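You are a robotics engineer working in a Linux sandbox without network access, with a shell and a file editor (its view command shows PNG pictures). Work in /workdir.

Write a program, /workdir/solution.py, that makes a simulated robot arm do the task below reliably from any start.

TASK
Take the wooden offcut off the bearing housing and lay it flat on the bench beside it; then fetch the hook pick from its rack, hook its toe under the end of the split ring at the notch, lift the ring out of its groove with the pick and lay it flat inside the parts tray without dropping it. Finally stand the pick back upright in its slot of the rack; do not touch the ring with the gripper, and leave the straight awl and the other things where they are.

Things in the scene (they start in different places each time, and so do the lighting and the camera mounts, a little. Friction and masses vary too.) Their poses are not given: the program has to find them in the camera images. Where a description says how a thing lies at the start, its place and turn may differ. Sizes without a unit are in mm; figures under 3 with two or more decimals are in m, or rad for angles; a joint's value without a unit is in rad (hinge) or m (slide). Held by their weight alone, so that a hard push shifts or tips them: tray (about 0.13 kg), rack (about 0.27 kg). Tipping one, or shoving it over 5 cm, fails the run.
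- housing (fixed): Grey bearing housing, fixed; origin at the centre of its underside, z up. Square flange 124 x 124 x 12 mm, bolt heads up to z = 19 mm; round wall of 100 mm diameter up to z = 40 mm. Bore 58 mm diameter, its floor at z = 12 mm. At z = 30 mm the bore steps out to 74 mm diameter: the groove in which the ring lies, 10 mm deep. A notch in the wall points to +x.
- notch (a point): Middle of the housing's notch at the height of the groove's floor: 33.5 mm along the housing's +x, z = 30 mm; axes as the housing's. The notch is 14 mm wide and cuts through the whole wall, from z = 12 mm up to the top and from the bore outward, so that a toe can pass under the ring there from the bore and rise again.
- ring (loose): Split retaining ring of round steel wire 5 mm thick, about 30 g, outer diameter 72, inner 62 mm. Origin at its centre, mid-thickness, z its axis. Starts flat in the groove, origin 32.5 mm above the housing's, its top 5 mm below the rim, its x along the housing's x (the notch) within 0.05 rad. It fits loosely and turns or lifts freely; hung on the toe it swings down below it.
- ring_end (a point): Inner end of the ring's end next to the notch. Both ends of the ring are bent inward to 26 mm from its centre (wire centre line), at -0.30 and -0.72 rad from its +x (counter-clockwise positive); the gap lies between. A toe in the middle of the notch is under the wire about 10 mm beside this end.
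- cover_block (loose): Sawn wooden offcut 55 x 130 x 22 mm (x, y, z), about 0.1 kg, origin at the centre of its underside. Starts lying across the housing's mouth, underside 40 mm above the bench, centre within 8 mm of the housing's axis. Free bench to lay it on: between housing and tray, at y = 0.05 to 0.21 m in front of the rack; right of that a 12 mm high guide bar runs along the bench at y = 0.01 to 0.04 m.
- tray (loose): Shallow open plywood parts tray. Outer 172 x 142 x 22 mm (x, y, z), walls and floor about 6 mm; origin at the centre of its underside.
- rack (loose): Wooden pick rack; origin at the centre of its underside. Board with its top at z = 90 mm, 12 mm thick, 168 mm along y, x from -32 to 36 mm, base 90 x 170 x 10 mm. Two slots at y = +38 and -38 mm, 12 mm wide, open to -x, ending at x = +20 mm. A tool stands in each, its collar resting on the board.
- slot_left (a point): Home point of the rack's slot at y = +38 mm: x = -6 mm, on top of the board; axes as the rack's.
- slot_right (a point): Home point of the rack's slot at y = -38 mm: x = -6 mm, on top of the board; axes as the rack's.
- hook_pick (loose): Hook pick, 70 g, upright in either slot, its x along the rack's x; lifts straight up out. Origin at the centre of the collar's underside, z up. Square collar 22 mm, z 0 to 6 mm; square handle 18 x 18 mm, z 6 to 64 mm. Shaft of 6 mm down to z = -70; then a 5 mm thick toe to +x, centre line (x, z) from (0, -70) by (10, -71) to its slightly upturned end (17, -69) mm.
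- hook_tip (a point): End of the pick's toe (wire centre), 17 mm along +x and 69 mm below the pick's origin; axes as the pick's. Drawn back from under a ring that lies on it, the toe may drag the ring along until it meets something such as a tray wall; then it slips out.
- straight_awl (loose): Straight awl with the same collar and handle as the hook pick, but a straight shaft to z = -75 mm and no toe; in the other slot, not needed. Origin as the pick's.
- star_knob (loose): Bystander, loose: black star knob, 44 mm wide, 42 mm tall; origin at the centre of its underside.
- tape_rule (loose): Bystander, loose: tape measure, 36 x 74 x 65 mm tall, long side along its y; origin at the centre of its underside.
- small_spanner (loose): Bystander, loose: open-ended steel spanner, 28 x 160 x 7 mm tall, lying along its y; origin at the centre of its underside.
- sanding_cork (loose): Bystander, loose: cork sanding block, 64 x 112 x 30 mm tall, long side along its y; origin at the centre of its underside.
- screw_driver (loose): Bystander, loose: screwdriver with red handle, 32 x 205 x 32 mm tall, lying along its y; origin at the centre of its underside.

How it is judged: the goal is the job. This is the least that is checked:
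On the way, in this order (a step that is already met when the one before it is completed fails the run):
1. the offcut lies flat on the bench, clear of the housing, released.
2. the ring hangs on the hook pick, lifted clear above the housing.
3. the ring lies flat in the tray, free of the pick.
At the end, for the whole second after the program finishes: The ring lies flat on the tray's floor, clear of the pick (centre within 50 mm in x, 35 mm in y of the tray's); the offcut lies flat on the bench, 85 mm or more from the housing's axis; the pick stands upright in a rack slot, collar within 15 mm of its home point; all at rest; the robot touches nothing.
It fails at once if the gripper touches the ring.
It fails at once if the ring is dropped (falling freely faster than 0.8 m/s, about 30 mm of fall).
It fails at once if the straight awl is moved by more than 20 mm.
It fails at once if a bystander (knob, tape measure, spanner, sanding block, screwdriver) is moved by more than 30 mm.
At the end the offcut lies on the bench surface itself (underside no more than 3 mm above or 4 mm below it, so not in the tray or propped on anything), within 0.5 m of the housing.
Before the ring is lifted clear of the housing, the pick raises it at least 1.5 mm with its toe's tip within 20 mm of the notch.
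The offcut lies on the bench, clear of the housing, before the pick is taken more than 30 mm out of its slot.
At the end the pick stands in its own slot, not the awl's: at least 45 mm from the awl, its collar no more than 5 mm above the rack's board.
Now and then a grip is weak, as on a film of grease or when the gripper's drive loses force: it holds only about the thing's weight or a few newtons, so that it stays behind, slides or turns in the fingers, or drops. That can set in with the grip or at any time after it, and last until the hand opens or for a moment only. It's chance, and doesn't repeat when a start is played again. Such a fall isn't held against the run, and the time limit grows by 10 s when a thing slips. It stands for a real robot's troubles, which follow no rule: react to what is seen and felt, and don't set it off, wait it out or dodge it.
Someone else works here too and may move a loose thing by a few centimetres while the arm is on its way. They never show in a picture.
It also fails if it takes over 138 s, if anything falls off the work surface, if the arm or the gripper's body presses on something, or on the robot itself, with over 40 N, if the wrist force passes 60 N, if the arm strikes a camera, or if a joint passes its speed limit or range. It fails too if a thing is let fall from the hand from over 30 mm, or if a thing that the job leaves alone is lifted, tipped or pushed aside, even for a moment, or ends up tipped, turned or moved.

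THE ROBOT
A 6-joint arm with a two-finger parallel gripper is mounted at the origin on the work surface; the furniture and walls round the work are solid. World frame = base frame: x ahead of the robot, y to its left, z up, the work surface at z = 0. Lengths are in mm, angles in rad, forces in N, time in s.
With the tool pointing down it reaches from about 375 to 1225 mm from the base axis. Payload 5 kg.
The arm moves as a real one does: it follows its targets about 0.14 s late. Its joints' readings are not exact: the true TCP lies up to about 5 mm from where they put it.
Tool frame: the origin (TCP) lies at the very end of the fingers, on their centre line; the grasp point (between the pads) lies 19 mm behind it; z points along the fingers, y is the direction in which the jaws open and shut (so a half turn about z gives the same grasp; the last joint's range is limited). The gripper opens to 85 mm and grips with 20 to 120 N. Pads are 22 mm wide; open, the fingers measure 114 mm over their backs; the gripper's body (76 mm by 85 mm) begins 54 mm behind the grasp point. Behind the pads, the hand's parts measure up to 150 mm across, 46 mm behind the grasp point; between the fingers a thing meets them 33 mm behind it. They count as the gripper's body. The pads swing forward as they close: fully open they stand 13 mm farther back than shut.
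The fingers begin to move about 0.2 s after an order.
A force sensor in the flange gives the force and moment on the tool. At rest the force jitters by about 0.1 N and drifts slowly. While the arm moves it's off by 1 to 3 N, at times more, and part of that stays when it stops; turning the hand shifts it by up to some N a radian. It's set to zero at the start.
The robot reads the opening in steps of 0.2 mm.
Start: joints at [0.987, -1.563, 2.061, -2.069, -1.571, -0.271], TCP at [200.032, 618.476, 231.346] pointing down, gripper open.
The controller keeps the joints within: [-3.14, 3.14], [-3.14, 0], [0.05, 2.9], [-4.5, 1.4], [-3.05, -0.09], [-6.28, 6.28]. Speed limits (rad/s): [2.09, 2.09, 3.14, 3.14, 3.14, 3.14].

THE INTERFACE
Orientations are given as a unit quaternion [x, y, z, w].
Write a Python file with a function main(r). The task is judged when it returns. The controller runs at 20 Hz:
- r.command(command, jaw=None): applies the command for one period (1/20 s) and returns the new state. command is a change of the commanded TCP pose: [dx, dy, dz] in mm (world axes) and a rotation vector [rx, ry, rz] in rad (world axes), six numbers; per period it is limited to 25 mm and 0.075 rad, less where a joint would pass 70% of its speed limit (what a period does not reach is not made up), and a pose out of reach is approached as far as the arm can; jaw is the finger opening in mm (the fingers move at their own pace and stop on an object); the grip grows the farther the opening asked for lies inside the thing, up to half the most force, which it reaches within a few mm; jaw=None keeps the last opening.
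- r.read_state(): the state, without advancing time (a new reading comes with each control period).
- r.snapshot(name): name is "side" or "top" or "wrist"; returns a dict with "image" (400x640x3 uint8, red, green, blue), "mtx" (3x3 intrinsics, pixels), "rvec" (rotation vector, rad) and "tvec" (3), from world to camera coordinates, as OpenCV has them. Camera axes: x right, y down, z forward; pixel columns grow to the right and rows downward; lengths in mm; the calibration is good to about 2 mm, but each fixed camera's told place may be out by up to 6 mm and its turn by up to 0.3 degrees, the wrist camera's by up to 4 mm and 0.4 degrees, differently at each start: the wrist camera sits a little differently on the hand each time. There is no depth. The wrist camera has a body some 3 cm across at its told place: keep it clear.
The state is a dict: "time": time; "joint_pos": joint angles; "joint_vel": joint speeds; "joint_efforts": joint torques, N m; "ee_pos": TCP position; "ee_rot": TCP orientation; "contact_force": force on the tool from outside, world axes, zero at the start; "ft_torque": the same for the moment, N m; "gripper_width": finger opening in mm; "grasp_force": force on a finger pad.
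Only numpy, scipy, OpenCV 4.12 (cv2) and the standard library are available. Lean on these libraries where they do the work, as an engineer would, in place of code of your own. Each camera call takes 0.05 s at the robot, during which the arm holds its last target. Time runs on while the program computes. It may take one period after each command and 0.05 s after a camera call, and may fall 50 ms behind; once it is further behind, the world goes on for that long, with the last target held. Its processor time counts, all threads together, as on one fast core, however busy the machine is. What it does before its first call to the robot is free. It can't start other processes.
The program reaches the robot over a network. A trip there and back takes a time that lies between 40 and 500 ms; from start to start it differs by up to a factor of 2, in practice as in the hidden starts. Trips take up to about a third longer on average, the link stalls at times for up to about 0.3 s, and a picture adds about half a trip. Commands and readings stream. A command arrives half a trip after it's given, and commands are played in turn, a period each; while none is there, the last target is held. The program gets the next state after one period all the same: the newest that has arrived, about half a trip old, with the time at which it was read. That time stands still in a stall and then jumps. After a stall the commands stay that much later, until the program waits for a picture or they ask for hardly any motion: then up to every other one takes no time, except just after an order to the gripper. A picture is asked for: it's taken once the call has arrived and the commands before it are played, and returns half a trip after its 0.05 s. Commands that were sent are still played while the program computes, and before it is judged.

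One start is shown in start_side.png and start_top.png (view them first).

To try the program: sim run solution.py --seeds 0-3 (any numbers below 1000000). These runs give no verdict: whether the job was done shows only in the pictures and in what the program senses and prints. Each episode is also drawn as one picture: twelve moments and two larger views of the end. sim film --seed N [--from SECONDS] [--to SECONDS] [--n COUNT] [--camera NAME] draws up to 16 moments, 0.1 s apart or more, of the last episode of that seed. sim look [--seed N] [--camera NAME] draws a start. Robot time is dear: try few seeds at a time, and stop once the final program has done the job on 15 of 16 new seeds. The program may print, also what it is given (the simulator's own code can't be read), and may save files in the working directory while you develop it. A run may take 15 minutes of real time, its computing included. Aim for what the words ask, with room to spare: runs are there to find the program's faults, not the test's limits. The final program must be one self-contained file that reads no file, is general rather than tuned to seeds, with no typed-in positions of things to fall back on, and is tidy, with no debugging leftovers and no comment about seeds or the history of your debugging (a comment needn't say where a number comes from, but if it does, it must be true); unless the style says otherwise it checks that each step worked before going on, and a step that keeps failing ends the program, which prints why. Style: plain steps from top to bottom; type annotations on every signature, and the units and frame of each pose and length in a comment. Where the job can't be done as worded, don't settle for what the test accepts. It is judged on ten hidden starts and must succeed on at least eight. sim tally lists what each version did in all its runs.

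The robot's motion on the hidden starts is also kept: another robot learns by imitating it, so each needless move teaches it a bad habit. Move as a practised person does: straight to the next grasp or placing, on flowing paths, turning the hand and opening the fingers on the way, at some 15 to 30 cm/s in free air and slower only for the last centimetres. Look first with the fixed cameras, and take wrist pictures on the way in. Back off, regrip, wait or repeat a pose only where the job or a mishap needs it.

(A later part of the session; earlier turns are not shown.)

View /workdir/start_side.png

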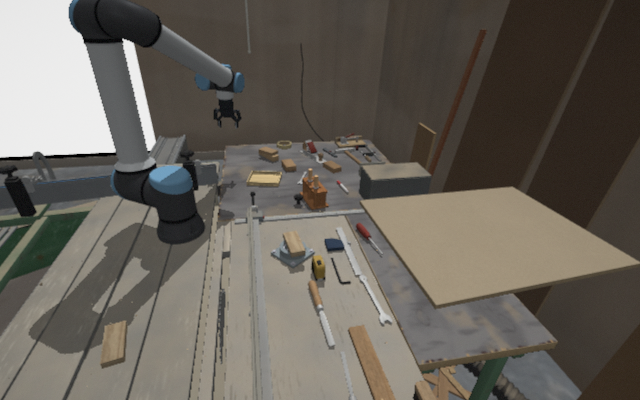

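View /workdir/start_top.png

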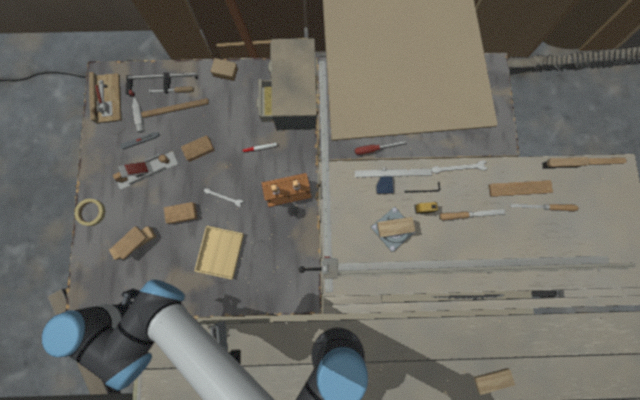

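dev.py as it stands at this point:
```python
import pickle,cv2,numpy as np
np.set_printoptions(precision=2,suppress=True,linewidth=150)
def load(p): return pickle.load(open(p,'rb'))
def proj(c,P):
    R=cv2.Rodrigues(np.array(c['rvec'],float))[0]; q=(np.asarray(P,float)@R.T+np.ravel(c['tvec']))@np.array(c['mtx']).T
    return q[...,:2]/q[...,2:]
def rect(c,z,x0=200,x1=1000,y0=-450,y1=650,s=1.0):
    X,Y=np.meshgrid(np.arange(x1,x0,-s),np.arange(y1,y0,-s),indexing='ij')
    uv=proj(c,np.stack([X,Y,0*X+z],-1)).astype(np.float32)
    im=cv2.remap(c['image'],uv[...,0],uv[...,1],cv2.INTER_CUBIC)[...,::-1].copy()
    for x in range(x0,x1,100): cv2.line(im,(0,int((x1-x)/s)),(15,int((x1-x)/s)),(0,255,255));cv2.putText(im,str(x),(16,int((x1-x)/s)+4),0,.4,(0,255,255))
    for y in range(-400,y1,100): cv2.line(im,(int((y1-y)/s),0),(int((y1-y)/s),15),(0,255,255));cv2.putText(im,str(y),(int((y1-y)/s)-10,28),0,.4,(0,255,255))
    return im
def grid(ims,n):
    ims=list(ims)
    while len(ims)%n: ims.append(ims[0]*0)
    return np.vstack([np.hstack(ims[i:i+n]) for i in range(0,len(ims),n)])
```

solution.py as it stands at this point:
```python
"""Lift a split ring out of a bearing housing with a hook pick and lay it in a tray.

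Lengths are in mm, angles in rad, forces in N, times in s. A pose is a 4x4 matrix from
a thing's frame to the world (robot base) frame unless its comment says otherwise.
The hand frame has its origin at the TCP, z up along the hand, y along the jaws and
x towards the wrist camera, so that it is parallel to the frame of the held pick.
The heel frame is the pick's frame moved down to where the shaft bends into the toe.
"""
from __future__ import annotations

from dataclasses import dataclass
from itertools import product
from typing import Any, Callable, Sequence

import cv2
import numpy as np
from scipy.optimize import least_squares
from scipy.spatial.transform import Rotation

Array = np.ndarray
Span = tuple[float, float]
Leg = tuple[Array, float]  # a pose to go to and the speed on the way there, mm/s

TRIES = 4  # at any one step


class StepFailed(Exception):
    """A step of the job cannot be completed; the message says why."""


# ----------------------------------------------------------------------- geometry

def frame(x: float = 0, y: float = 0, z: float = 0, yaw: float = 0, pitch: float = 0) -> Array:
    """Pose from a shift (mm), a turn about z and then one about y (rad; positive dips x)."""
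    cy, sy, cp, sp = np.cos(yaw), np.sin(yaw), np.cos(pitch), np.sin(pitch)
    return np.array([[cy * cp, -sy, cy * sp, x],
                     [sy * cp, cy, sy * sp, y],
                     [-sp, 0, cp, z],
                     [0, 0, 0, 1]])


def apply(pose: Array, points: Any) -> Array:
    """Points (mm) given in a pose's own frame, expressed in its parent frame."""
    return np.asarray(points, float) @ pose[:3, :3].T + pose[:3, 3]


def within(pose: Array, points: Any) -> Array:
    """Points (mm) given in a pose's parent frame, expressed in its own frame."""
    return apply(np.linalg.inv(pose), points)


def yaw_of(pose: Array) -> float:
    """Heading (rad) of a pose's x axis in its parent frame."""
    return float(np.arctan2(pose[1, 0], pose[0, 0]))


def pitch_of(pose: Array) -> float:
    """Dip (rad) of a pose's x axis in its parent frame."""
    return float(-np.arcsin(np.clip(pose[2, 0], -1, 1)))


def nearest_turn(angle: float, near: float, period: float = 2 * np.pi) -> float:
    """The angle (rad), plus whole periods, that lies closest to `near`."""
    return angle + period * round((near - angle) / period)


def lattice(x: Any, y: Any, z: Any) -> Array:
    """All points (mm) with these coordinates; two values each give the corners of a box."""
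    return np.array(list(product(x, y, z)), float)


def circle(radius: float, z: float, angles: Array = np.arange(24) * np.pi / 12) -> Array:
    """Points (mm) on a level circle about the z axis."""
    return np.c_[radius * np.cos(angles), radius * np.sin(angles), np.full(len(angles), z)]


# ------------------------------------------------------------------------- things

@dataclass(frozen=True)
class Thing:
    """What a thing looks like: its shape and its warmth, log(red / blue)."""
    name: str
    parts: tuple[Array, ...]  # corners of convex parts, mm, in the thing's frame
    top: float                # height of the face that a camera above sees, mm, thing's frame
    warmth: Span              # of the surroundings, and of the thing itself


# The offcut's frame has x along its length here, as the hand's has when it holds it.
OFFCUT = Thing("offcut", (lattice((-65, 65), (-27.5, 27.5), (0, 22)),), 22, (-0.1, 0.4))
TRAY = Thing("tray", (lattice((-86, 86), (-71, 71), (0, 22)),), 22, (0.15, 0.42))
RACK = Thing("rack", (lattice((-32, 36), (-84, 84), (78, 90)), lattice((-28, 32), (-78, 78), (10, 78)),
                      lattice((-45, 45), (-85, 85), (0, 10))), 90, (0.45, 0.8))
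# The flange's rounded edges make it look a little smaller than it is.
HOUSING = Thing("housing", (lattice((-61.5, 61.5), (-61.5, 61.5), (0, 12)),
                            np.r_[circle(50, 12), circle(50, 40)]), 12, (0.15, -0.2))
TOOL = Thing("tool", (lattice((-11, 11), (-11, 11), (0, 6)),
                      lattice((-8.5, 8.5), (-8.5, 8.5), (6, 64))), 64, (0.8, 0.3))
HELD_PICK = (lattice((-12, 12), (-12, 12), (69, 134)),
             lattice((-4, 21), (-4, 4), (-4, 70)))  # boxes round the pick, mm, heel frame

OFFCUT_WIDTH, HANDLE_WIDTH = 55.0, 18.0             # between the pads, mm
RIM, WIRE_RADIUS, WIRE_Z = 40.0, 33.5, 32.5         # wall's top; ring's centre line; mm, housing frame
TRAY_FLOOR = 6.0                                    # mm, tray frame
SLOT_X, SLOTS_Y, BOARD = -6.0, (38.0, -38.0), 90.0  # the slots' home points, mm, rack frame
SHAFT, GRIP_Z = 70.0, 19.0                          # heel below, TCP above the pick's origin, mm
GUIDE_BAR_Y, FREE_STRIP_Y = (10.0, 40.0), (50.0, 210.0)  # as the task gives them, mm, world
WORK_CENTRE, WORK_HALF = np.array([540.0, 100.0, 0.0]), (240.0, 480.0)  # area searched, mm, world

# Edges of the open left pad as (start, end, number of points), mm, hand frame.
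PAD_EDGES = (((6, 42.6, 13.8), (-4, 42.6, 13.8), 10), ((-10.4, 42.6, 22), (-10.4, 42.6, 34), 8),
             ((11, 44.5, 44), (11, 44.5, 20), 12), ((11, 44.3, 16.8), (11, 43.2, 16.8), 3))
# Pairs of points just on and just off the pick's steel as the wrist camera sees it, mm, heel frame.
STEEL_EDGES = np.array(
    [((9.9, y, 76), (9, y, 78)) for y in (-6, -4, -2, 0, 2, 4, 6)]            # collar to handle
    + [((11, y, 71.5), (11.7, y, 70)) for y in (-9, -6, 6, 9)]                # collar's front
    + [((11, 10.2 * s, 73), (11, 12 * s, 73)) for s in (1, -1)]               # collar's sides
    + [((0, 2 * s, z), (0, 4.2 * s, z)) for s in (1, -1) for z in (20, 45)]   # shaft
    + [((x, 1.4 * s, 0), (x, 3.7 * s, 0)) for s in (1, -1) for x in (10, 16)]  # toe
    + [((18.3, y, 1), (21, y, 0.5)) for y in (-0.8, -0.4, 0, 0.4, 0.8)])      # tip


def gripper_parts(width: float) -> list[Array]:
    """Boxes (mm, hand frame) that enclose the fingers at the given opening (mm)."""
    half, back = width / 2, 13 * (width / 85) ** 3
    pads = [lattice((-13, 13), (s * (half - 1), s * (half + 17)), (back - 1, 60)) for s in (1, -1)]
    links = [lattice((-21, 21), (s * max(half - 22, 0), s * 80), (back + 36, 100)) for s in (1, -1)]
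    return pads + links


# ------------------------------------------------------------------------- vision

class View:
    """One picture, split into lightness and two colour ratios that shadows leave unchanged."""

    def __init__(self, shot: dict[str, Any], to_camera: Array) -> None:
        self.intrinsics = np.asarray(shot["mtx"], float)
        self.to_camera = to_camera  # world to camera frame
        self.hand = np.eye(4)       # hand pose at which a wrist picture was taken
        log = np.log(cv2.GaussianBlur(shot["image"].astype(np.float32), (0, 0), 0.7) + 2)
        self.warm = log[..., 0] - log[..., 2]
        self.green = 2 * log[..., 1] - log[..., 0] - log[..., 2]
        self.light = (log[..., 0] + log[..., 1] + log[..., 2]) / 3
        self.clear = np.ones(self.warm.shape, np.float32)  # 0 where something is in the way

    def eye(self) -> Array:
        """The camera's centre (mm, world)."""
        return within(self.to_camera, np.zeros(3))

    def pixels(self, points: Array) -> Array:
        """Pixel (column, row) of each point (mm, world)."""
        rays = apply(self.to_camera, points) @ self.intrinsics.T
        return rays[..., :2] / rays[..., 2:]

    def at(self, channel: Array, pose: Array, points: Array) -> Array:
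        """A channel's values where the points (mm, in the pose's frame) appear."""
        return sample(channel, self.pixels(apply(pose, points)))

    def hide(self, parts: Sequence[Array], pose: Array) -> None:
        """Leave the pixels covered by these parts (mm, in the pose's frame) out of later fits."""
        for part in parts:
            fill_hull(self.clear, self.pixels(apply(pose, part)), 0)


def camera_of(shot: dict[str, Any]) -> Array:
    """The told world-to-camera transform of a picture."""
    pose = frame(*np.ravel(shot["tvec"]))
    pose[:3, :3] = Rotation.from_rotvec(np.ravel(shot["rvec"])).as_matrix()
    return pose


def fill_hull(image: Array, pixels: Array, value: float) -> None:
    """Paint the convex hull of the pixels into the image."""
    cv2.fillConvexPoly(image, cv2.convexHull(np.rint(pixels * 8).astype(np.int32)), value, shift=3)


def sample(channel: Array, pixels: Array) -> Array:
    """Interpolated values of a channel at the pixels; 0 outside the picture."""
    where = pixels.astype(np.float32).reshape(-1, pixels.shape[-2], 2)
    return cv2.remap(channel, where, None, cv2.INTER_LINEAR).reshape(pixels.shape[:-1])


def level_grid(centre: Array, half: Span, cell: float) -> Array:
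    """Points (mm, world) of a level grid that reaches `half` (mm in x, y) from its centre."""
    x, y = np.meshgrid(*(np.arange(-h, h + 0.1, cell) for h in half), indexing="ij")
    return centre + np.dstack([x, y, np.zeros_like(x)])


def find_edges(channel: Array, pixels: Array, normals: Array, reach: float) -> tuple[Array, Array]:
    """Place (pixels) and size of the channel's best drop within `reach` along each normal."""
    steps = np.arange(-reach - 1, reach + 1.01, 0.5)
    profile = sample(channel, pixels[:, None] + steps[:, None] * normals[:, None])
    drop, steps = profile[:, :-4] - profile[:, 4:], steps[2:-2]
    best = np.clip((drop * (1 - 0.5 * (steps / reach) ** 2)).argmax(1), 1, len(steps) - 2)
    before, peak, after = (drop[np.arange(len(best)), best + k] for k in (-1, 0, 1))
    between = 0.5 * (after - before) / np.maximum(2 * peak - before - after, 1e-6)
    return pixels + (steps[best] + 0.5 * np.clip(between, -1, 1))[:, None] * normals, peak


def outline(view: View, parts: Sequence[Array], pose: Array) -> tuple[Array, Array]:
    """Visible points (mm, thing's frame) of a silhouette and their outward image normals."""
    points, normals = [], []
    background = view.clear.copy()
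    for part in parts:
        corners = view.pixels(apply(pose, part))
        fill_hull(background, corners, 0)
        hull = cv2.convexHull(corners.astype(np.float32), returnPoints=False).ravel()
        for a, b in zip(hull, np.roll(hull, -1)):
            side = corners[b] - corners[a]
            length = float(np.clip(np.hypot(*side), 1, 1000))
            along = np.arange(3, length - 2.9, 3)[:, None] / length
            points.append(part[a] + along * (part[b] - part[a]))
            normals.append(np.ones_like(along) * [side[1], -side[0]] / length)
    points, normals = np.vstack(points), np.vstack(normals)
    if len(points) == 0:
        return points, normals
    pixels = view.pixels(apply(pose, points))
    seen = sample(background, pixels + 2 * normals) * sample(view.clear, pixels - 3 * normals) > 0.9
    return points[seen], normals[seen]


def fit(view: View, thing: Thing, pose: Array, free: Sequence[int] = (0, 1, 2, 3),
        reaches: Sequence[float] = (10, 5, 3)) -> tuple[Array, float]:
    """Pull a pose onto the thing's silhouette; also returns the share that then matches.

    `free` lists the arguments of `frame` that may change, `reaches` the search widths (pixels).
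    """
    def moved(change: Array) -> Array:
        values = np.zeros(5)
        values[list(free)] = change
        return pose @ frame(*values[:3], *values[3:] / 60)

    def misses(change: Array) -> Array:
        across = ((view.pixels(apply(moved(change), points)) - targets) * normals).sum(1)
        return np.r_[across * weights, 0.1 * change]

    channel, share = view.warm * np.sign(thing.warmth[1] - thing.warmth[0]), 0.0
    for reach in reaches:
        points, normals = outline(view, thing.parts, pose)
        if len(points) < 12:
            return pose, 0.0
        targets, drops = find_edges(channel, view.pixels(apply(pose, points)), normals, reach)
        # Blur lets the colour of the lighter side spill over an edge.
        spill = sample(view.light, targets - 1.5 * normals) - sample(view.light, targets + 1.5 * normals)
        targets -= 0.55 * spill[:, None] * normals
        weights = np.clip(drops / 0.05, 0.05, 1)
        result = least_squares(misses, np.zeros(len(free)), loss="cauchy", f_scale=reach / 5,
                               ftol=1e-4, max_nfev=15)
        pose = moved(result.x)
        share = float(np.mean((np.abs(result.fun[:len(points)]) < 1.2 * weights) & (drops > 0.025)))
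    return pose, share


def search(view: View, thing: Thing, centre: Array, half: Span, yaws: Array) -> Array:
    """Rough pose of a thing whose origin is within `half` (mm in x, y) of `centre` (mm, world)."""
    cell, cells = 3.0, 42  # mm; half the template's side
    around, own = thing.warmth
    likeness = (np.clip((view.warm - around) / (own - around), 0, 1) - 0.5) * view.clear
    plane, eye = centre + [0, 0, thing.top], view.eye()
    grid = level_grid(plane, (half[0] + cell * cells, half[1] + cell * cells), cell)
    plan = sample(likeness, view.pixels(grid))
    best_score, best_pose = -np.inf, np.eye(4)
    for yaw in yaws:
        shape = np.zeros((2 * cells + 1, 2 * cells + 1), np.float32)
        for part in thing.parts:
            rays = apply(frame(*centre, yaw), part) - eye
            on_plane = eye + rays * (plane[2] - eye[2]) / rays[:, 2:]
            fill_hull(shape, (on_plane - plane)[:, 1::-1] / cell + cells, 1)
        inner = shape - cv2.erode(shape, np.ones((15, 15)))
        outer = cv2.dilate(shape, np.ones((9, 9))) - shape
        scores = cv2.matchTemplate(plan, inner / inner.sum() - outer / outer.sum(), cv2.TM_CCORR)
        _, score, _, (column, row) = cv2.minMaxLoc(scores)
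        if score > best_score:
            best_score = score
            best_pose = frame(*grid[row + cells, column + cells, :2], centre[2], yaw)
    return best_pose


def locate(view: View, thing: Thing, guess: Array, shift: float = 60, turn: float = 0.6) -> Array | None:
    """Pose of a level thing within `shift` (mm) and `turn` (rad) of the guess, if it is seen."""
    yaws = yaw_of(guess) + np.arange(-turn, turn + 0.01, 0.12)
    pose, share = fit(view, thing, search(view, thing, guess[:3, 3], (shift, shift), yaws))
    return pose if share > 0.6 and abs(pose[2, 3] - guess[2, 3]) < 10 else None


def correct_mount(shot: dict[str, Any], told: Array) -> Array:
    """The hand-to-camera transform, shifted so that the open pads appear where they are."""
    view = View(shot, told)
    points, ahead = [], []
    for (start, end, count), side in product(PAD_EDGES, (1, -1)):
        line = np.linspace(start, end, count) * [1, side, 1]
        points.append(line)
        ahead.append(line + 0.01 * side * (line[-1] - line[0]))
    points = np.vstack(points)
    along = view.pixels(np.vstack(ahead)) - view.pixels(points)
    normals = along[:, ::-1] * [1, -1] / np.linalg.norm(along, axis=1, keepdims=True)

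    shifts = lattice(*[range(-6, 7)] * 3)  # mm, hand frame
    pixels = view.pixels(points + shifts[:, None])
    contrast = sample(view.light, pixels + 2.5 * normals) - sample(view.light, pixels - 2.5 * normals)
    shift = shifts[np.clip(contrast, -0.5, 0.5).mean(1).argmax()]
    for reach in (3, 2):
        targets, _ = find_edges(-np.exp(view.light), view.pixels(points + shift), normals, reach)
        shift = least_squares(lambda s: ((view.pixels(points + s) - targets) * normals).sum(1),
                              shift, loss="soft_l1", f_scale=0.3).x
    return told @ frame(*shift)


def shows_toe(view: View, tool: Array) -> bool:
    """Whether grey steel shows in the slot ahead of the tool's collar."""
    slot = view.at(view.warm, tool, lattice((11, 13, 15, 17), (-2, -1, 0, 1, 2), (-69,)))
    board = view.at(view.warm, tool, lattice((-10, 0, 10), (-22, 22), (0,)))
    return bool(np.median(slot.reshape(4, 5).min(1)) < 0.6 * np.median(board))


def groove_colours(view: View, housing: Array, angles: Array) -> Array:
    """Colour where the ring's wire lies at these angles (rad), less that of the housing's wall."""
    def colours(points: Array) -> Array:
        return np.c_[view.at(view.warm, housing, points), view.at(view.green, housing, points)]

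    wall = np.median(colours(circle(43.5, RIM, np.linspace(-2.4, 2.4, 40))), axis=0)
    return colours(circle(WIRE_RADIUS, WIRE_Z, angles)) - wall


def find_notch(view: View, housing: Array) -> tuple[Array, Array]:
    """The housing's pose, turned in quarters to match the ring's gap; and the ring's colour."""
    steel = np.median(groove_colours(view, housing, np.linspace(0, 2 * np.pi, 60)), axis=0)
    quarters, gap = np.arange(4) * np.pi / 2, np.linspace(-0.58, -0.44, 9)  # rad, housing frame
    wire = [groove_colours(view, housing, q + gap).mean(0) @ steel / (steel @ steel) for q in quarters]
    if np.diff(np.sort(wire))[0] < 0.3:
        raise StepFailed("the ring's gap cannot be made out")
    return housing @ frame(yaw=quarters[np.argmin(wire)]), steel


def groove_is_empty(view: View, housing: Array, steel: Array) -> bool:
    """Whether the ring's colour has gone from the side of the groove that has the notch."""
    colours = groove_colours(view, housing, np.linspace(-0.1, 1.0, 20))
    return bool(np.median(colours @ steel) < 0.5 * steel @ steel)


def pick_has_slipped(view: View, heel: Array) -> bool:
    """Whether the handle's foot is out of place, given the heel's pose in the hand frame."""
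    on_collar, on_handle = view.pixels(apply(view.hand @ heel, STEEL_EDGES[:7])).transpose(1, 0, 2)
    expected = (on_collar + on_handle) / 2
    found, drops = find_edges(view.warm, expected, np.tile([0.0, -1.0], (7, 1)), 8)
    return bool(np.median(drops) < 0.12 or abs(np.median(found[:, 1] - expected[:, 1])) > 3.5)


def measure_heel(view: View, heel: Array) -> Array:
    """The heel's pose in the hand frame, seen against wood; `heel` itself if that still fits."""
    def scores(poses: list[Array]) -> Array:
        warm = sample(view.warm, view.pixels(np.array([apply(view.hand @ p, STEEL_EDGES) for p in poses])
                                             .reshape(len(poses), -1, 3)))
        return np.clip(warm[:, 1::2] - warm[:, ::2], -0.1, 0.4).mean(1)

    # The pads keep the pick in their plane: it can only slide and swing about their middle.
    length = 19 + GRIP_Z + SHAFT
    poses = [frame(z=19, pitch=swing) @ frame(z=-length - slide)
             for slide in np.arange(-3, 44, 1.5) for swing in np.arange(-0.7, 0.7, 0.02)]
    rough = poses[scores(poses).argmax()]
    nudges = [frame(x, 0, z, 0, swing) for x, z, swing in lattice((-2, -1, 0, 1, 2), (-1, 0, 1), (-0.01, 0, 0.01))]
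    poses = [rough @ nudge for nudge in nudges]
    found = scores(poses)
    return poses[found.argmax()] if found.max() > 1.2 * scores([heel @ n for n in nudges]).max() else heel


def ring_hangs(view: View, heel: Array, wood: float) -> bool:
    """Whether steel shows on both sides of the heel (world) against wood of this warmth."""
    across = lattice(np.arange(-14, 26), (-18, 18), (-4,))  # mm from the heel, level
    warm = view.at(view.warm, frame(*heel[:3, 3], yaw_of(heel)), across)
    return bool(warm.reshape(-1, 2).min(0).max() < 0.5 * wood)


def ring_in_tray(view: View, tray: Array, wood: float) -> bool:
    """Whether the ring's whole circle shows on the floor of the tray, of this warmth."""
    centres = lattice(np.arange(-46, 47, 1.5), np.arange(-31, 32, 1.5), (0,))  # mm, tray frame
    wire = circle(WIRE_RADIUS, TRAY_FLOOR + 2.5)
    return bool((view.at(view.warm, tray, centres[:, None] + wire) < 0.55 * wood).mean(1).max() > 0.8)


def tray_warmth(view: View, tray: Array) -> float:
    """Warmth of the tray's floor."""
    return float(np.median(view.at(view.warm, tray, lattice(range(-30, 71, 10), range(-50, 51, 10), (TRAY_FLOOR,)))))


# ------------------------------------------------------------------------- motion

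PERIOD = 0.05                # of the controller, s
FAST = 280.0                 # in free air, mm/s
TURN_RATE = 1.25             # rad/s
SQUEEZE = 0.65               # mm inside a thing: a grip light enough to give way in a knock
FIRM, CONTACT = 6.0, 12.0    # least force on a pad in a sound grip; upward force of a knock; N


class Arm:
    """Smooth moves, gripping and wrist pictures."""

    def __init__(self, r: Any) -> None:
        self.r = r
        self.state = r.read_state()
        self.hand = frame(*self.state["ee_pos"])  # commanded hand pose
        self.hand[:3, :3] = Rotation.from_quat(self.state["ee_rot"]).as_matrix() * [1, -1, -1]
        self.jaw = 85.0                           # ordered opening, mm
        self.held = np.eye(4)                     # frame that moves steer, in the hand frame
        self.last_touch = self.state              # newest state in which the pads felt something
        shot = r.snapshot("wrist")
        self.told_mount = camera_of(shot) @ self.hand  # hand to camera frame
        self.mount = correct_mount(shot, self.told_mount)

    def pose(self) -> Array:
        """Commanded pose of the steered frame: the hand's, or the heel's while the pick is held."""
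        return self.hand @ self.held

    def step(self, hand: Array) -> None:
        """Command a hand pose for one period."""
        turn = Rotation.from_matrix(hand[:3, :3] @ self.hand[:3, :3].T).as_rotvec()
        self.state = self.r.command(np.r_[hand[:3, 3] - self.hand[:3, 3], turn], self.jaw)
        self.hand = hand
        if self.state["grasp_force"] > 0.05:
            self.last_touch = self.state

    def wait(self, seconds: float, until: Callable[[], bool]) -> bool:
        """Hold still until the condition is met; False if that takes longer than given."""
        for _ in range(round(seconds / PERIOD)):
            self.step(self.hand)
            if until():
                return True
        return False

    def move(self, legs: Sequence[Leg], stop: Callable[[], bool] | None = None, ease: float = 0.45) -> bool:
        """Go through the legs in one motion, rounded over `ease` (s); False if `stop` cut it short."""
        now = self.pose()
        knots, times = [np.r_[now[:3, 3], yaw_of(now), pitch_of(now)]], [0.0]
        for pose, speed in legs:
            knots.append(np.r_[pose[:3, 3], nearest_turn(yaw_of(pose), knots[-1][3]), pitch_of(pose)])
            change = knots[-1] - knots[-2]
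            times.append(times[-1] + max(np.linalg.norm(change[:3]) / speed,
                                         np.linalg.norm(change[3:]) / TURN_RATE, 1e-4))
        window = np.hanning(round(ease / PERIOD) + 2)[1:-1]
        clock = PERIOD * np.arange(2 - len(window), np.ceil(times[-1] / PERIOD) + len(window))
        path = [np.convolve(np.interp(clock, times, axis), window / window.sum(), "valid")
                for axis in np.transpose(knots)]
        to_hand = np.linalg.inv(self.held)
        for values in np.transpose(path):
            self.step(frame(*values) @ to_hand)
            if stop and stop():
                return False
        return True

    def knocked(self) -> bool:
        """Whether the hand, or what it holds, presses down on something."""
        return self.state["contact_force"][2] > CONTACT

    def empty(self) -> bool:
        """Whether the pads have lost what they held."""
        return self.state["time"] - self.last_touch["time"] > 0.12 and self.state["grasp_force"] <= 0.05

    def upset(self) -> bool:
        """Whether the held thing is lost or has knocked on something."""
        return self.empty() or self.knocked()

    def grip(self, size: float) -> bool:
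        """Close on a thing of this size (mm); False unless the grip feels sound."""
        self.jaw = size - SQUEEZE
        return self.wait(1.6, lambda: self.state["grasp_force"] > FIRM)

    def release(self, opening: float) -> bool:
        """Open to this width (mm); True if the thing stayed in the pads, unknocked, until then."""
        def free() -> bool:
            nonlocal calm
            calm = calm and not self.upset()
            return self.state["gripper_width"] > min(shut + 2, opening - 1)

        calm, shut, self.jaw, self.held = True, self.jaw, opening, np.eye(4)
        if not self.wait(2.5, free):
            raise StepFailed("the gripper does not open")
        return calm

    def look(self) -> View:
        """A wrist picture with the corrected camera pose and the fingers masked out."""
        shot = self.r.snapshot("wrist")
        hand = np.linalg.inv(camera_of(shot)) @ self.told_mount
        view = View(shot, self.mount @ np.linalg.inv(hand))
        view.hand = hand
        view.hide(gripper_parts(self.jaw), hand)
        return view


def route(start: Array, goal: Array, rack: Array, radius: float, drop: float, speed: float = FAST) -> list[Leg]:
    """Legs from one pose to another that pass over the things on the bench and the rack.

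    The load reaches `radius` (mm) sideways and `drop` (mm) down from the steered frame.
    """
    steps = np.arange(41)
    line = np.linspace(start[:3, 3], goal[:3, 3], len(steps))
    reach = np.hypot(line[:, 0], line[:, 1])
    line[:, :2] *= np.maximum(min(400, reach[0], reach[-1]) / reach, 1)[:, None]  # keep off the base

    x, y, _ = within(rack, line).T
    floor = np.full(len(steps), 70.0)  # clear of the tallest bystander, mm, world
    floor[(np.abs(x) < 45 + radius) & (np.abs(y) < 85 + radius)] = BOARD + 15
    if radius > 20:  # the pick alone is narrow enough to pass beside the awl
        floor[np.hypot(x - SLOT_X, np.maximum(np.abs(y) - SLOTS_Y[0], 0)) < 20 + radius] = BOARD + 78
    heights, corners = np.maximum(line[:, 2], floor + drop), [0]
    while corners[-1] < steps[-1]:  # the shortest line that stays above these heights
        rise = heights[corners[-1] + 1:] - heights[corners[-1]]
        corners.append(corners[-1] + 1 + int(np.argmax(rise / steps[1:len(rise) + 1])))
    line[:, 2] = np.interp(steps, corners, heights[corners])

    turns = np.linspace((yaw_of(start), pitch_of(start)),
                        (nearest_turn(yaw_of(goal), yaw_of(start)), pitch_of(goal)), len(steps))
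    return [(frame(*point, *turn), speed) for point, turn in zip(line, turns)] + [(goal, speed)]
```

```bash
cd /workdir; python3 - <<'E'
s=open('solution.py').read()
a=s.index("def route(")
route=s[a:]
s=s[:a]
route=route.replace("rack: Array, radius","scene: Scene, radius").replace("within(rack, line)","within(scene.rack, line)").replace("""    if radius > 20:  # the pick alone is narrow enough to pass beside the awl
        floor[np.hypot(x - SLOT_X, np.maximum(np.abs(y) - SLOTS_Y[0], 0)) < 20 + radius] = BOARD + 78
""","""    for slot_y in (-scene.slot_y,) if scene.pick_out else SLOTS_Y:
        floor[np.hypot(x - SLOT_X, y - slot_y) < 26 + radius] = OVER_TOOLS
""")
s=s.replace("TRAY_FLOOR = 6.0 ","OVER_TOOLS = BOARD + 82                             # clear of the tools' handles, mm, rack frame\nTRAY_FLOOR = 6.0 ")
s=s.replace("OVER_TOOLS = BOARD + 82 ","OVER_TOOLS = 172.0      ")
s+='''# ----------------------------------------------------------------------- planning

@dataclass
class Scene:
    """What is known of the bench; poses are world poses, refined as the hand comes near."""
    top: View
    rack: Array
    tray: Array
    offcut: Array
    housing: Array
    slot_y: float = 0.0         # of the pick's slot, mm, rack frame; 0 while it is not known
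    pick_out: bool = False      # the pick has left its slot
    steel: Array | None = None  # the ring's colour, once the notch has been found


'''+route+'''

def free_spot(scene: Scene, tried: list[Array]) -> Array:
    """Pose for the offcut on clear bench near the housing, away from the poses already tried."""
    def footprint(pose: Array, half: Span) -> Array:
        return (np.abs(within(pose, grid)[..., :2]) < half).all(2)

    def distance_to(blocked: Array) -> Array:
        return cell * cv2.distanceTransform((~blocked).astype(np.uint8), cv2.DIST_L2, 5)

    cell = 4.0  # mm
    grid = level_grid(WORK_CENTRE, (WORK_HALF[0] + 40, WORK_HALF[1] + 100), cell)
    x, y = grid[..., 0], grid[..., 1]
    warm, light = (scene.top.at(channel, np.eye(4), grid) for channel in (scene.top.warm, scene.top.light))

    # Anything much lighter, darker or more colourful than the bench round it is an obstacle.
    bench = cv2.medianBlur(np.clip(45 * light, 0, 255).astype(np.uint8), 31) / 45
    low = footprint(scene.tray, (86, 71)) | footprint(scene.housing, (62, 62))
    low |= (y > GUIDE_BAR_Y[0]) & (y < GUIDE_BAR_Y[1])
    other = ((np.abs(light - bench) > 0.3) | (warm > 0.36) | (warm < -0.25)) & (distance_to(low) > 12)
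    other = cv2.morphologyEx(other.astype(np.uint8), cv2.MORPH_OPEN, np.ones((2, 2))) > 0
    for pose in tried:
        low |= footprint(pose, (30, 15))
    rack = footprint(scene.rack, (45, 85))
    needs = (  # distances to obstacles, and the points (mm, offcut frame) that must keep off them
        (distance_to(low | other | rack), lattice(np.linspace(-65, 65, 7), (-27.5, 0, 27.5), (0,))),
        (distance_to(low | other | rack), lattice((-11, 11), (-50, 50), (0,))),  # fingers
        (distance_to(other | rack), lattice((-20, 20), (-62, 62), (0,))),        # knuckles
        (distance_to(rack), lattice((90,), (0,), (0,))))                         # wrist camera

    away = np.hypot(x - scene.housing[0, 3], y - scene.housing[1, 3])
    allowed = (np.hypot(x, y) > 400) & (x > 370) & (x < min(scene.rack[0, 3], 575)) & (away < 440)
    cost = 0.04 * away + 0.08 * np.abs(y - np.clip(y, FREE_STRIP_Y[0] + 40, FREE_STRIP_Y[1])) + 10 * (y < 0)
    cells = np.argwhere(allowed)[::3]
    options = []
    for turn in np.arange(-6, 6) * np.pi / 12:
        yaw = yaw_of(scene.offcut) + turn
        room = np.min([sample(distance, (cells[:, None] + apply(frame(yaw=yaw), points)[:, :2] / cell)[..., ::-1]).min(1)
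                       for distance, points in needs], axis=0)
        score = np.interp(room, (0, 10, 25, 45), (-100, 10, 40, 48)) - cost[tuple(cells.T)] - 5 * abs(turn)
        best = score.argmax()
        options.append((score[best], room[best], frame(*grid[tuple(cells[best])], yaw)))
    _, room, spot = max(options, key=lambda option: option[0])
    if room < 10:
        raise StepFailed("there is no clear bench for the offcut near the housing")
    return spot


def lies_on_bench(scene: Scene, bench_z: float) -> bool:
    """Whether the offcut is level at the bench's height (mm, world), clear of what could prop it."""
    underside = apply(scene.offcut, lattice(np.linspace(-65, 65, 14), (-27.5, 0, 27.5), (0,)))
    clear = all(np.any(np.abs(within(pose, underside)[:, :2]) > half, axis=1).all()
                for pose, half in ((scene.housing, (66, 66)), (scene.tray, (83, 68))))
    on_bar = np.any((underside[:, 1] > GUIDE_BAR_Y[0] + 3) & (underside[:, 1] < GUIDE_BAR_Y[1] - 3))
    return clear and not on_bar and bool(np.abs(underside[:, 2] - bench_z).max() < 7)


def laying_frame(scene: Scene) -> Array:
    """Frame at the tray's centre in which to lay the ring: x along the tray, away from the tools."""
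    tools = apply(scene.rack, lattice((SLOT_X,), SLOTS_Y, (0,)))
    for turn in (0, 0.25, -0.25, np.pi):
        pose = scene.tray @ frame(yaw=turn)
        x, y, _ = within(pose, tools).T
        if not np.any((x > 0) & (x < 175) & (np.abs(y) < 65)):  # where the leaning hand will be
            break
    return pose


# -------------------------------------------------------------------------- steps

def survey(r: Any) -> Scene:
    """Find the rack, the tray and the offcut with the top camera."""
    def find(thing: Thing, height: float) -> tuple[Array, float]:
        rough = search(top, thing, WORK_CENTRE + [0, 0, height], WORK_HALF, np.arange(-8, 8) * np.pi / 16)
        pose, share = fit(top, thing, rough, free=(0, 1, 3), reaches=(4, 3))
        top.hide(thing.parts, pose)
        return pose, share

    def unlike_offcut(found: tuple[Array, float]) -> float:
        """Low for a block of the right size with the bluish housing on both sides."""
        flanks = top.at(top.warm, found[0], lattice((-15, 0, 15), (-50, -42, 42, 50), (0,)))
        return float(np.maximum(flanks, -0.15).mean()) - 0.3 * found[1]

    shot = r.snapshot("top")
    top = View(shot, camera_of(shot))
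    rack, tray = find(RACK, 0), find(TRAY, 0)
    offcut = min((find(OFFCUT, RIM) for _ in range(4)), key=unlike_offcut)
    for thing, (_, share) in ((RACK, rack), (TRAY, tray), (OFFCUT, offcut)):
        if share < 0.5:
            raise StepFailed(f"the top camera does not show the {thing.name}")
    return Scene(top, rack[0], tray[0], offcut[0], housing=frame(*offcut[0][:2, 3]))


def look_at_housing(arm: Arm, scene: Scene) -> None:
    """Come over the offcut and measure it and the housing under it."""
    guess = frame(*scene.offcut[:3, 3], nearest_turn(yaw_of(scene.offcut), yaw_of(arm.hand) / 2, np.pi))
    arm.move(route(arm.pose(), guess @ frame(-15, 0, 90), scene, 55, 0))
    view = arm.look()
    offcut = locate(view, OFFCUT, guess)
    if offcut is None:
        raise StepFailed("the wrist camera does not show the offcut on the housing")
    view.hide(OFFCUT.parts, offcut)
    housing = locate(view, HOUSING, scene.housing, shift=24, turn=0.8)
    if housing is None:
        raise StepFailed("the wrist camera does not show the housing")
    # Unless the offcut has been moved meanwhile, its shift is the top camera's error.
    error = frame(*(offcut - guess)[:2, 3])
    if np.linalg.norm(error[:2, 3]) < 16:
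        scene.top.to_camera = scene.top.to_camera @ np.linalg.inv(error)
        scene.rack, scene.tray = error @ scene.rack, error @ scene.tray
    scene.offcut, scene.housing = offcut, housing


def find_offcut_again(arm: Arm, scene: Scene) -> None:
    """After a mishap, look for the offcut round the place where it was last felt."""
    near = frame(*arm.last_touch["ee_pos"][:2], 0, yaw_of(arm.hand))
    for height, shift in ((190, 130), (260, 220)):
        arm.move(route(arm.pose(), near @ frame(-25, 0, height), scene, 55, 0))
        view = arm.look()
        view.hide(RACK.parts, scene.rack)
        view.hide(TRAY.parts, scene.tray)
        yaws = yaw_of(near) + np.arange(-12, 12) * np.pi / 24
        roughs = [search(view, OFFCUT, near[:3, 3] + [0, 0, z], (shift, shift), yaws) for z in (0, 20, RIM)]
        pose, share = max((fit(view, OFFCUT, rough, (0, 1, 2, 3, 4), (12, 8, 5, 3)) for rough in roughs),
                          key=lambda found: found[1])
        if share > 0.65:
            scene.offcut = frame(*pose[:3, 3], yaw_of(pose), pitch_of(pose))
            return
    raise StepFailed("the offcut slipped and is not to be seen lying on its face")


def clear_offcut(arm: Arm, scene: Scene) -> None:
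    """Take the offcut off the housing and lay it on the bench."""
    bench_z, tried = scene.offcut[2, 3] - RIM, []  # mm, world
    for _ in range(TRIES):
        spot = frame(z=bench_z) @ free_spot(scene, tried)
        # Heights below are the TCP's above the offcut's underside; the pads stand 4 mm higher.
        arm.jaw = 72.0
        arm.move([(scene.offcut @ frame(z=40), FAST), (scene.offcut @ frame(z=1), 110)])
        lifted = frame(z=12) @ arm.pose()
        legs = [(lifted, 100), *route(lifted, spot @ frame(z=20), scene, 70, 4), (spot @ frame(z=3), 60)]
        carried = arm.grip(OFFCUT_WIDTH) and arm.move(legs, stop=arm.empty)
        if arm.release(70) and carried:
            return
        print("The offcut slipped or met something; looking for it.")
        tried += [spot] * carried
        find_offcut_again(arm, scene)
        if lies_on_bench(scene, bench_z):
            return
    raise StepFailed("the offcut could not be laid on the bench")


def find_rack(view: View, scene: Scene) -> None:
    """Update the rack's pose from a wrist picture."""
    rack = locate(view, RACK, scene.rack)
    if rack is None:
        raise StepFailed("the wrist camera does not show the rack")
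    scene.rack = rack


def find_tool(view: View, scene: Scene, slot_y: float) -> Array | None:
    """Pose of the tool that stands in the slot at this y (mm, rack frame), if there is one."""
    tool, share = max((fit(view, TOOL, scene.rack @ frame(SLOT_X + x, slot_y, BOARD), (0, 1), (8, 4, 3))
                       for x in (0, -10, 10)), key=lambda found: round(found[1], 1))
    return tool if share > 0.6 else None


def find_pick(arm: Arm, scene: Scene) -> Array:
    """Pose of the pick: look down the slots, the nearer first, for the tool that has a toe."""
    slot_y = scene.slot_y or float(np.copysign(SLOTS_Y[0], within(scene.rack, arm.hand[:3, 3])[1]))
    for _ in range(TRIES):
        legs = route(arm.pose(), scene.rack @ frame(-53, 0.8 * slot_y - 3, OVER_TOOLS), scene, 55, 0)
        arm.move(legs)
        view = arm.look()
        find_rack(view, scene)
        x, y, _ = within(scene.rack, view.eye())
        if not (0 < x < 45 and abs(y - slot_y) < 18):
            continue  # the rack has been moved, and the slot cannot be seen into from here
        tool = find_tool(view, scene, slot_y)
        if tool is not None and shows_toe(view, tool):
            scene.slot_y = slot_y
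            return tool
        if scene.slot_y:
            raise StepFailed("the pick has fallen and does not stand in its slot")
        slot_y = -slot_y
    raise StepFailed("neither slot shows a tool with a toe")


def fetch_pick(arm: Arm, scene: Scene) -> bool:
    """Take the pick and bring it over the housing; False if it does not come along."""
    scene.pick_out = False
    pick = find_pick(arm, scene)
    arm.jaw = 40.0
    arm.move([(pick @ frame(z=80), 200), (pick @ frame(z=GRIP_Z), 120)])
    if arm.grip(HANDLE_WIDTH):
        arm.held, scene.pick_out = frame(z=-GRIP_Z - SHAFT), True
        out = pick @ frame(-40, 0, 20)  # up the slot and out of its open end
        legs = [(pick @ frame(z=-10), 150), (out, 200), *route(out, housing_view(scene, out), scene, 22, 4)]
        if arm.move(legs, stop=arm.empty):
            return True
    print("The pick slipped from the fingers.")
    arm.release(40)
    return False


def housing_view(scene: Scene, start: Array) -> Array:
    """Heel pose, for a move from `start`, at which the pick hides none of the ring."""
    yaw = yaw_of(start if scene.steel is None else scene.housing)
    return frame(*scene.housing[:3, 3], yaw) @ frame(-48, 0, 88)


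def hook_ring(arm: Arm, scene: Scene) -> bool:
    """Put the toe under the ring at the notch and lift it; False if the pick must be regripped."""
    def heel(x: float, z: float, pitch: float = 0) -> Array:
        """Heel pose (mm, housing frame) in the notch, 1 mm further from the ring's bent end."""
        return scene.housing @ frame(x, 1, z, 0, pitch)

    for _ in range(TRIES):
        view = arm.look()
        if pick_has_slipped(view, arm.held) or arm.r.read_state()["grasp_force"] < FIRM:
            print("The grip on the pick is not sound.")
            return False
        view.hide(HELD_PICK, view.hand @ arm.held)
        housing = locate(view, HOUSING, scene.housing, shift=12, turn=0.12)
        if housing is None:
            raise StepFailed("the wrist camera does not show the housing")
        scene.housing, scene.steel = find_notch(view, housing) if scene.steel is None else (housing, scene.steel)

        # Down the bore, out under the wire, then up and back so that the ring stands up on
        # its far side; the toe is tipped up to keep the ring in the corner by the shaft.
        if arm.move([(heel(0, 54), 180), (heel(0, 22), 80), (heel(24, 22), 50), (heel(24, 40), 45),
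                     (heel(20, 62, -0.12), 70), (heel(8, 88, -0.25), 90), (heel(0, 135, -0.35), 130)],
                    stop=arm.upset):
            if groove_is_empty(arm.look(), scene.housing, scene.steel):
                return True
        if arm.empty():
            raise StepFailed("the pick fell from the fingers at the housing")
        print("The ring did not come out; trying again.")
        z = within(scene.housing, arm.pose()[:3, 3])[2]
        arm.move([(heel(0, z), 60), (heel(0, max(z, 60)), 120), (housing_view(scene, arm.pose()), 200)])
    raise StepFailed("the ring could not be hooked")


def lay_ring(arm: Arm, scene: Scene) -> None:
    """Carry the hanging ring to the tray and lay it down flat."""
    def heel(x: float, z: float, pitch: float) -> Array:
        """Heel pose (mm, laying frame)."""
        return laying_frame(scene) @ frame(x, 0, z, 0, pitch)

    def look() -> tuple[View, float]:
        """A picture that updates the tray's pose and the grip; also the warmth of the tray."""
        view = arm.look()
        if arm.empty():
            raise StepFailed("the pick fell from the fingers on the way to the tray or in it")
        view.hide(HELD_PICK, view.hand @ arm.held)
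        tray = locate(view, TRAY, scene.tray)
        if tray is None:
            raise StepFailed("the wrist camera does not show the tray")
        scene.tray, arm.held = tray, measure_heel(view, arm.held)
        return view, tray_warmth(view, tray)

    # The long easing keeps the ring from swinging.
    arm.move(route(arm.pose(), heel(-48, 90, -0.3), scene, 40, 65, 230), stop=arm.empty, ease=0.9)
    view, wood = look()
    for attempt in range(TRIES):
        if not ring_hangs(view, view.hand @ arm.held, wood):
            raise StepFailed("the ring is neither on the pick nor flat in the tray")
        # The ring's foot meets the floor at a shallow angle and trails behind while the toe
        # lets it down; then the toe is tipped down and drawn out from under the wire. If the
        # ring clung to it before, the toe now draws it against the tray's wall.
        drawn = -36 if attempt else 8
        arm.move([(heel(-48, 75, -0.3), 100), (heel(-9, 62.5, -0.3), 80), (heel(17, 48, -0.22), 80),
                  (heel(33, 28, 0), 80), (heel(37, 17, 0.45), 60), (heel(drawn, 17, 0.45), 60),
                  (heel(drawn - 2, 35, 0.3), 100), (heel(drawn - 6, 85, 0), 200)], stop=arm.empty)
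        view, wood = look()
        if ring_in_tray(view, scene.tray, wood):
            return
        print("The ring does not lie in the tray yet.")
    raise StepFailed("the ring would not come off the pick")


def return_pick(arm: Arm, scene: Scene, drop: float = 4) -> None:
    """Stand the pick in its slot; it may reach `drop` (mm) below where the heel is taken to be."""
    def heel(x: float, z: float) -> Array:
        """Heel pose (mm) from the home point's foot on the bench, along the rack's axes."""
        return scene.rack @ frame(SLOT_X + x, scene.slot_y, z)

    over = BOARD + 16 + drop
    legs = [*route(arm.pose(), heel(-45, over), scene, 22, drop), (heel(-4, over), 200)]
    for _ in range(TRIES):
        if not arm.move(legs, stop=arm.empty):
            break
        view = arm.look()
        view.hide(HELD_PICK, view.hand @ arm.held)
        find_rack(view, scene)
        arm.held = measure_heel(view, arm.held)
        seated = BOARD - SHAFT + 1.5
        if arm.move([(heel(-4, BOARD + 10), 120), (heel(-3, 70), 120), (heel(0, 36), 140), (heel(0, seated), 50)],
                    stop=arm.upset) or arm.empty() or within(scene.rack, arm.pose()[:3, 3])[2] < 50:
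            break
        print("The toe missed the slot; trying again.")
        legs = [(heel(-4, over), 120)]
    arm.release(40)
    scene.pick_out = False
    arm.move(route(arm.pose(), heel(0, OVER_TOOLS + 5), scene, 10, 0, 220))
    view = arm.look()
    find_rack(view, scene)
    if find_tool(view, scene, scene.slot_y) is None:
        raise StepFailed("the pick does not stand in its slot")


def main(r: Any) -> None:
    """Do the job, or print why it had to stop."""
    try:
        scene = survey(r)
        arm = Arm(r)
        look_at_housing(arm, scene)
        clear_offcut(arm, scene)
        for _ in range(TRIES):
            if not fetch_pick(arm, scene):
                continue
            if hook_ring(arm, scene):
                break
            return_pick(arm, scene, drop=45)
        else:
            raise StepFailed("the pick keeps slipping")
        lay_ring(arm, scene)
        return_pick(arm, scene)
        print("Done: the offcut is on the bench, the ring in the tray and the pick in its slot.")
    except StepFailed as reason:
        print(f"Stopped: {reason}.")
'''
open('solution.py','w').write(s)
E
cat > t3.py <<'E'
from dev import *
from solution import *
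import time
def ps(p): return None if p is None else np.r_[p[:3,3],np.degrees(yaw_of(p)),np.degrees(pitch_of(p))]
def views(k):
    log,p=load(f'data/run_{k}.pkl');s=p[1]['state'];H=frame(*s['ee_pos']);H[:3,:3]=Rotation.from_quat(s['ee_rot']).as_matrix()*[1,-1,-1]
    told=camera_of(p[1])@H;m=correct_mount(p[1],told);o=[None,None]
    for c in p[2:]:
        h=np.linalg.inv(camera_of(c))@told;v=View(c,m@np.linalg.inv(h));v.hand=h;v.hide(gripper_parts(c['state']['gripper_width']),h);o.append(v)
    return p,o
if __name__=='__main__':
  held=frame(z=-89)
  for k in (0,1,2,5,6):
    p,V=views(k)
    for c,v in zip(p[2:],V[2:]):
        if abs(c['state']['gripper_width']-17.3)<.5:
            a,b=v.pixels(apply(v.hand@held,STEEL_EDGES[:7])).transpose(1,0,2);e=(a+b)/2;f,d=find_edges(v.warm,e,np.tile([0.,-1],(7,1)),8)
            t=time.process_time();m=measure_heel(v,frame(z=-60));t=time.process_time()-t
            print(k,round(c['state']['time'],1),ps(v.hand@held),'junction',np.median(f[:,1]-e[:,1]).round(1),np.median(d).round(2),ps(m),measure_heel(v,held) is held,ring_hangs(v,v.hand@held,.5),round(t,2))
E
python3 t3.py
```

```text
0 17.5 [ 424.45 -136.69   72.13   -2.72    0.02] junction 3.0 0.43 [  2.1    0.   -85.98   0.    -1.15] True True 0.06
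0 19.4 [ 466.56 -141.7    20.78   -2.84    0.  ] junction 3.0 0.43 [ -29.02    0.   -106.18    0.     13.18] True True 0.05
0 21.1 [ 463.52 -141.52   59.79   -2.85   -6.56] junction 3.0 0.44 [-18.88   0.   -97.99   0.     9.17] True True 0.06
0 22.7 [ 443.8  -140.65  126.95   -2.85  -19.79] junction 7.0 0.4 [ -31.55    0.   -103.51    0.     14.32] True True 0.05
0 27.2 [376.31 458.79 115.7   -8.41 -20.04] junction 7.0 0.39 [ -6.3    0.   -85.81   0.     3.44] False True 0.05
0 30.6 [468.23 449.5   18.51  -7.89  24.76] junction 6.4 0.38 [ -7.35   0.   -86.75   0.     4.01] True True 0.05
0 32.1 [440.05 453.52  18.5   -7.86  25.79] junction 6.5 0.38 [ -6.3    0.   -85.81   0.     3.44] True False 0.05
0 33.5 [425.77 455.7   78.67  -7.81   1.15] junction 6.7 0.38 [ -6.3    0.   -85.81   0.     3.44] False True 0.05
0 35.6 [572.04 235.04 122.46  11.59   0.06] junction 6.6 0.38 [ -5.24   0.   -84.87   0.     2.86] False True 0.05
1 15.9 [ 420.18 -140.31   71.55  -22.89    0.02] junction 3.4 0.41 [  3.08   0.   -84.96   0.    -1.72] True True 0.06
1 23.2 [ 436.42 -150.66  126.68   66.96  -19.77] junction 5.6 0.42 [ -44.69    0.   -122.09    0.     17.76] True True 0.06
1 27.4 [427.36 450.14 115.21  -3.08 -20.03] junction 5.5 0.43 [ -5.24   0.   -86.88   0.     2.86] False True 0.05
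1 30.5 [521.36 449.89  18.53  -2.98  24.73] junction 5.2 0.37 [ -5.24   0.   -86.88   0.     2.86] True True 0.05
1 31.9 [492.94 451.52  18.56  -2.96  25.79] junction 5.3 0.37 [ -4.2    0.   -85.92   0.     2.29] True False 0.05
1 33.3 [478.47 452.44  78.69  -2.91   1.16] junction 5.4 0.4 [ -5.24   0.   -86.88   0.     2.86] False True 0.05
1 35.5 [616.81 185.88 123.54  -3.96   0.06] junction 5.5 0.43 [ -4.2    0.   -85.92   0.     2.29] False True 0.06
2 13.5 [505.29 287.36  73.01  28.52   0.04] junction 4.0 0.44 [-16.12   0.   -95.37   0.     8.02] True True 0.05
2 15.7 [510.52 317.25  70.58 -59.93   0.  ] junction 3.6 0.44 [ -2.13   0.   -87.48   0.     1.15] True True 0.05
2 17.6 [530.8  280.69  20.67 -60.96   0.  ] junction 3.6 0.44 [ -31.38    0.   -109.22    0.     13.75] True True 0.05
2 19.3 [529.65 282.92  59.67 -60.94  -6.54] junction 3.6 0.44 [ -9.84   0.   -89.06   0.     5.16] True True 0.05
2 20.8 [520.07 300.26 126.84 -60.95 -19.78] junction 3.6 0.44 [ -43.82    0.   -126.03    0.     16.62] True True 0.05
2 24.2 [ 398.49 -127.06  115.5   -15.56  -20.04] junction 4.2 0.47 [  1.     0.   -86.     0.    -0.57] True True 0.05
2 27.2 [ 489.97 -154.92   18.66  -15.46   24.72] junction 3.6 0.46 [  1.     0.   -86.     0.    -0.57] True True 0.05
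2 28.6 [ 462.71 -147.26   18.51  -15.46   25.79] junction 3.7 0.46 [  1.     0.   -86.     0.    -0.57] True True 0.05
2 29.9 [ 448.87 -143.39   78.73  -15.48    1.15] junction 3.7 0.46 [  1.     0.   -86.     0.    -0.57] True True 0.05
2 32.2 [659.4  133.71 123.97  -2.42   0.06] junction 3.7 0.44 [  1.     0.   -86.     0.    -0.57] True True 0.05
5 19.0 [ 425.35 -271.64   71.34  -31.71    0.01] junction 3.7 0.39 [  1.     0.   -85.     0.    -0.57] True True 0.05
5 20.9 [ 461.22 -297.5    20.04  -32.08    0.01] junction 3.8 0.39 [ -32.33    0.   -113.1     0.     13.75] True True 0.05
5 22.6 [ 458.63 -295.82   59.01  -32.08   -6.54] junction 3.7 0.41 [-12.03   0.   -90.85   0.     6.3 ] True True 0.05
5 24.1 [ 441.88 -285.37  126.18  -32.08  -19.79] junction 3.8 0.41 [ -37.02    0.   -120.16    0.     14.9 ] True True 0.05
5 28.7 [338.39 376.04 115.32 -16.08 -20.04] junction 3.9 0.39 [  1.     0.   -85.     0.    -0.57] True True 0.05
5 31.8 [428.26 356.52  19.26 -15.84  24.82] junction 3.8 0.37 [  1.     0.   -85.     0.    -0.57] True False 0.05
5 33.2 [400.85 364.37  19.17 -15.81  25.79] junction 3.8 0.38 [  1.     0.   -85.     0.    -0.57] True True 0.05
5 34.7 [387.05 368.33  79.76 -15.79   0.93] junction 3.7 0.38 [  1.     0.   -85.     0.    -0.57] True True 0.05
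5 36.5 [556.49 294.5  122.25  22.45   0.06] junction 3.7 0.38 [  1.     0.   -85.     0.    -0.57] True True 0.05
6 16.0 [369.56 270.13  72.37 -18.52   0.03] junction 3.3 0.43 [-21.3    0.   -98.08   0.    10.89] True True 0.06
6 18.0 [407.35 259.94  20.59 -18.55   0.01] junction 3.3 0.43 [-17.73   0.   -97.16   0.     8.59] True True 0.05
6 19.6 [405.04 260.73  59.55 -18.53  -6.55] junction 3.4 0.44 [-15.91   0.   -93.88   0.     8.59] True True 0.05
6 21.4 [386.35 267.07 126.71 -18.53 -19.79] junction 3.3 0.43 [ -21.93    0.   -101.52    0.      9.74] True True 0.05
6 24.7 [ 442.12 -133.6   115.26   -5.31  -20.03] junction 3.5 0.45 [  1.     0.   -86.     0.    -0.57] True True 0.05
6 27.8 [ 534.1  -144.22   18.09   -5.66   24.7 ] junction 3.4 0.43 [  1.1    0.   -86.     0.    -0.57] True True 0.05
6 29.3 [ 505.87 -141.34   17.98   -5.65   25.79] junction 3.4 0.43 [  1.1    0.   -86.     0.    -0.57] True True 0.06
6 30.6 [ 491.67 -139.91   78.18   -5.68    1.15] junction 3.5 0.46 [  1.1    0.   -86.     0.    -0.57] True True 0.05
6 32.9 [631.45 110.69 123.92 -16.72   0.06] junction 3.3 0.44 [  2.12   0.   -86.98   0.    -1.72] True True 0.05
```

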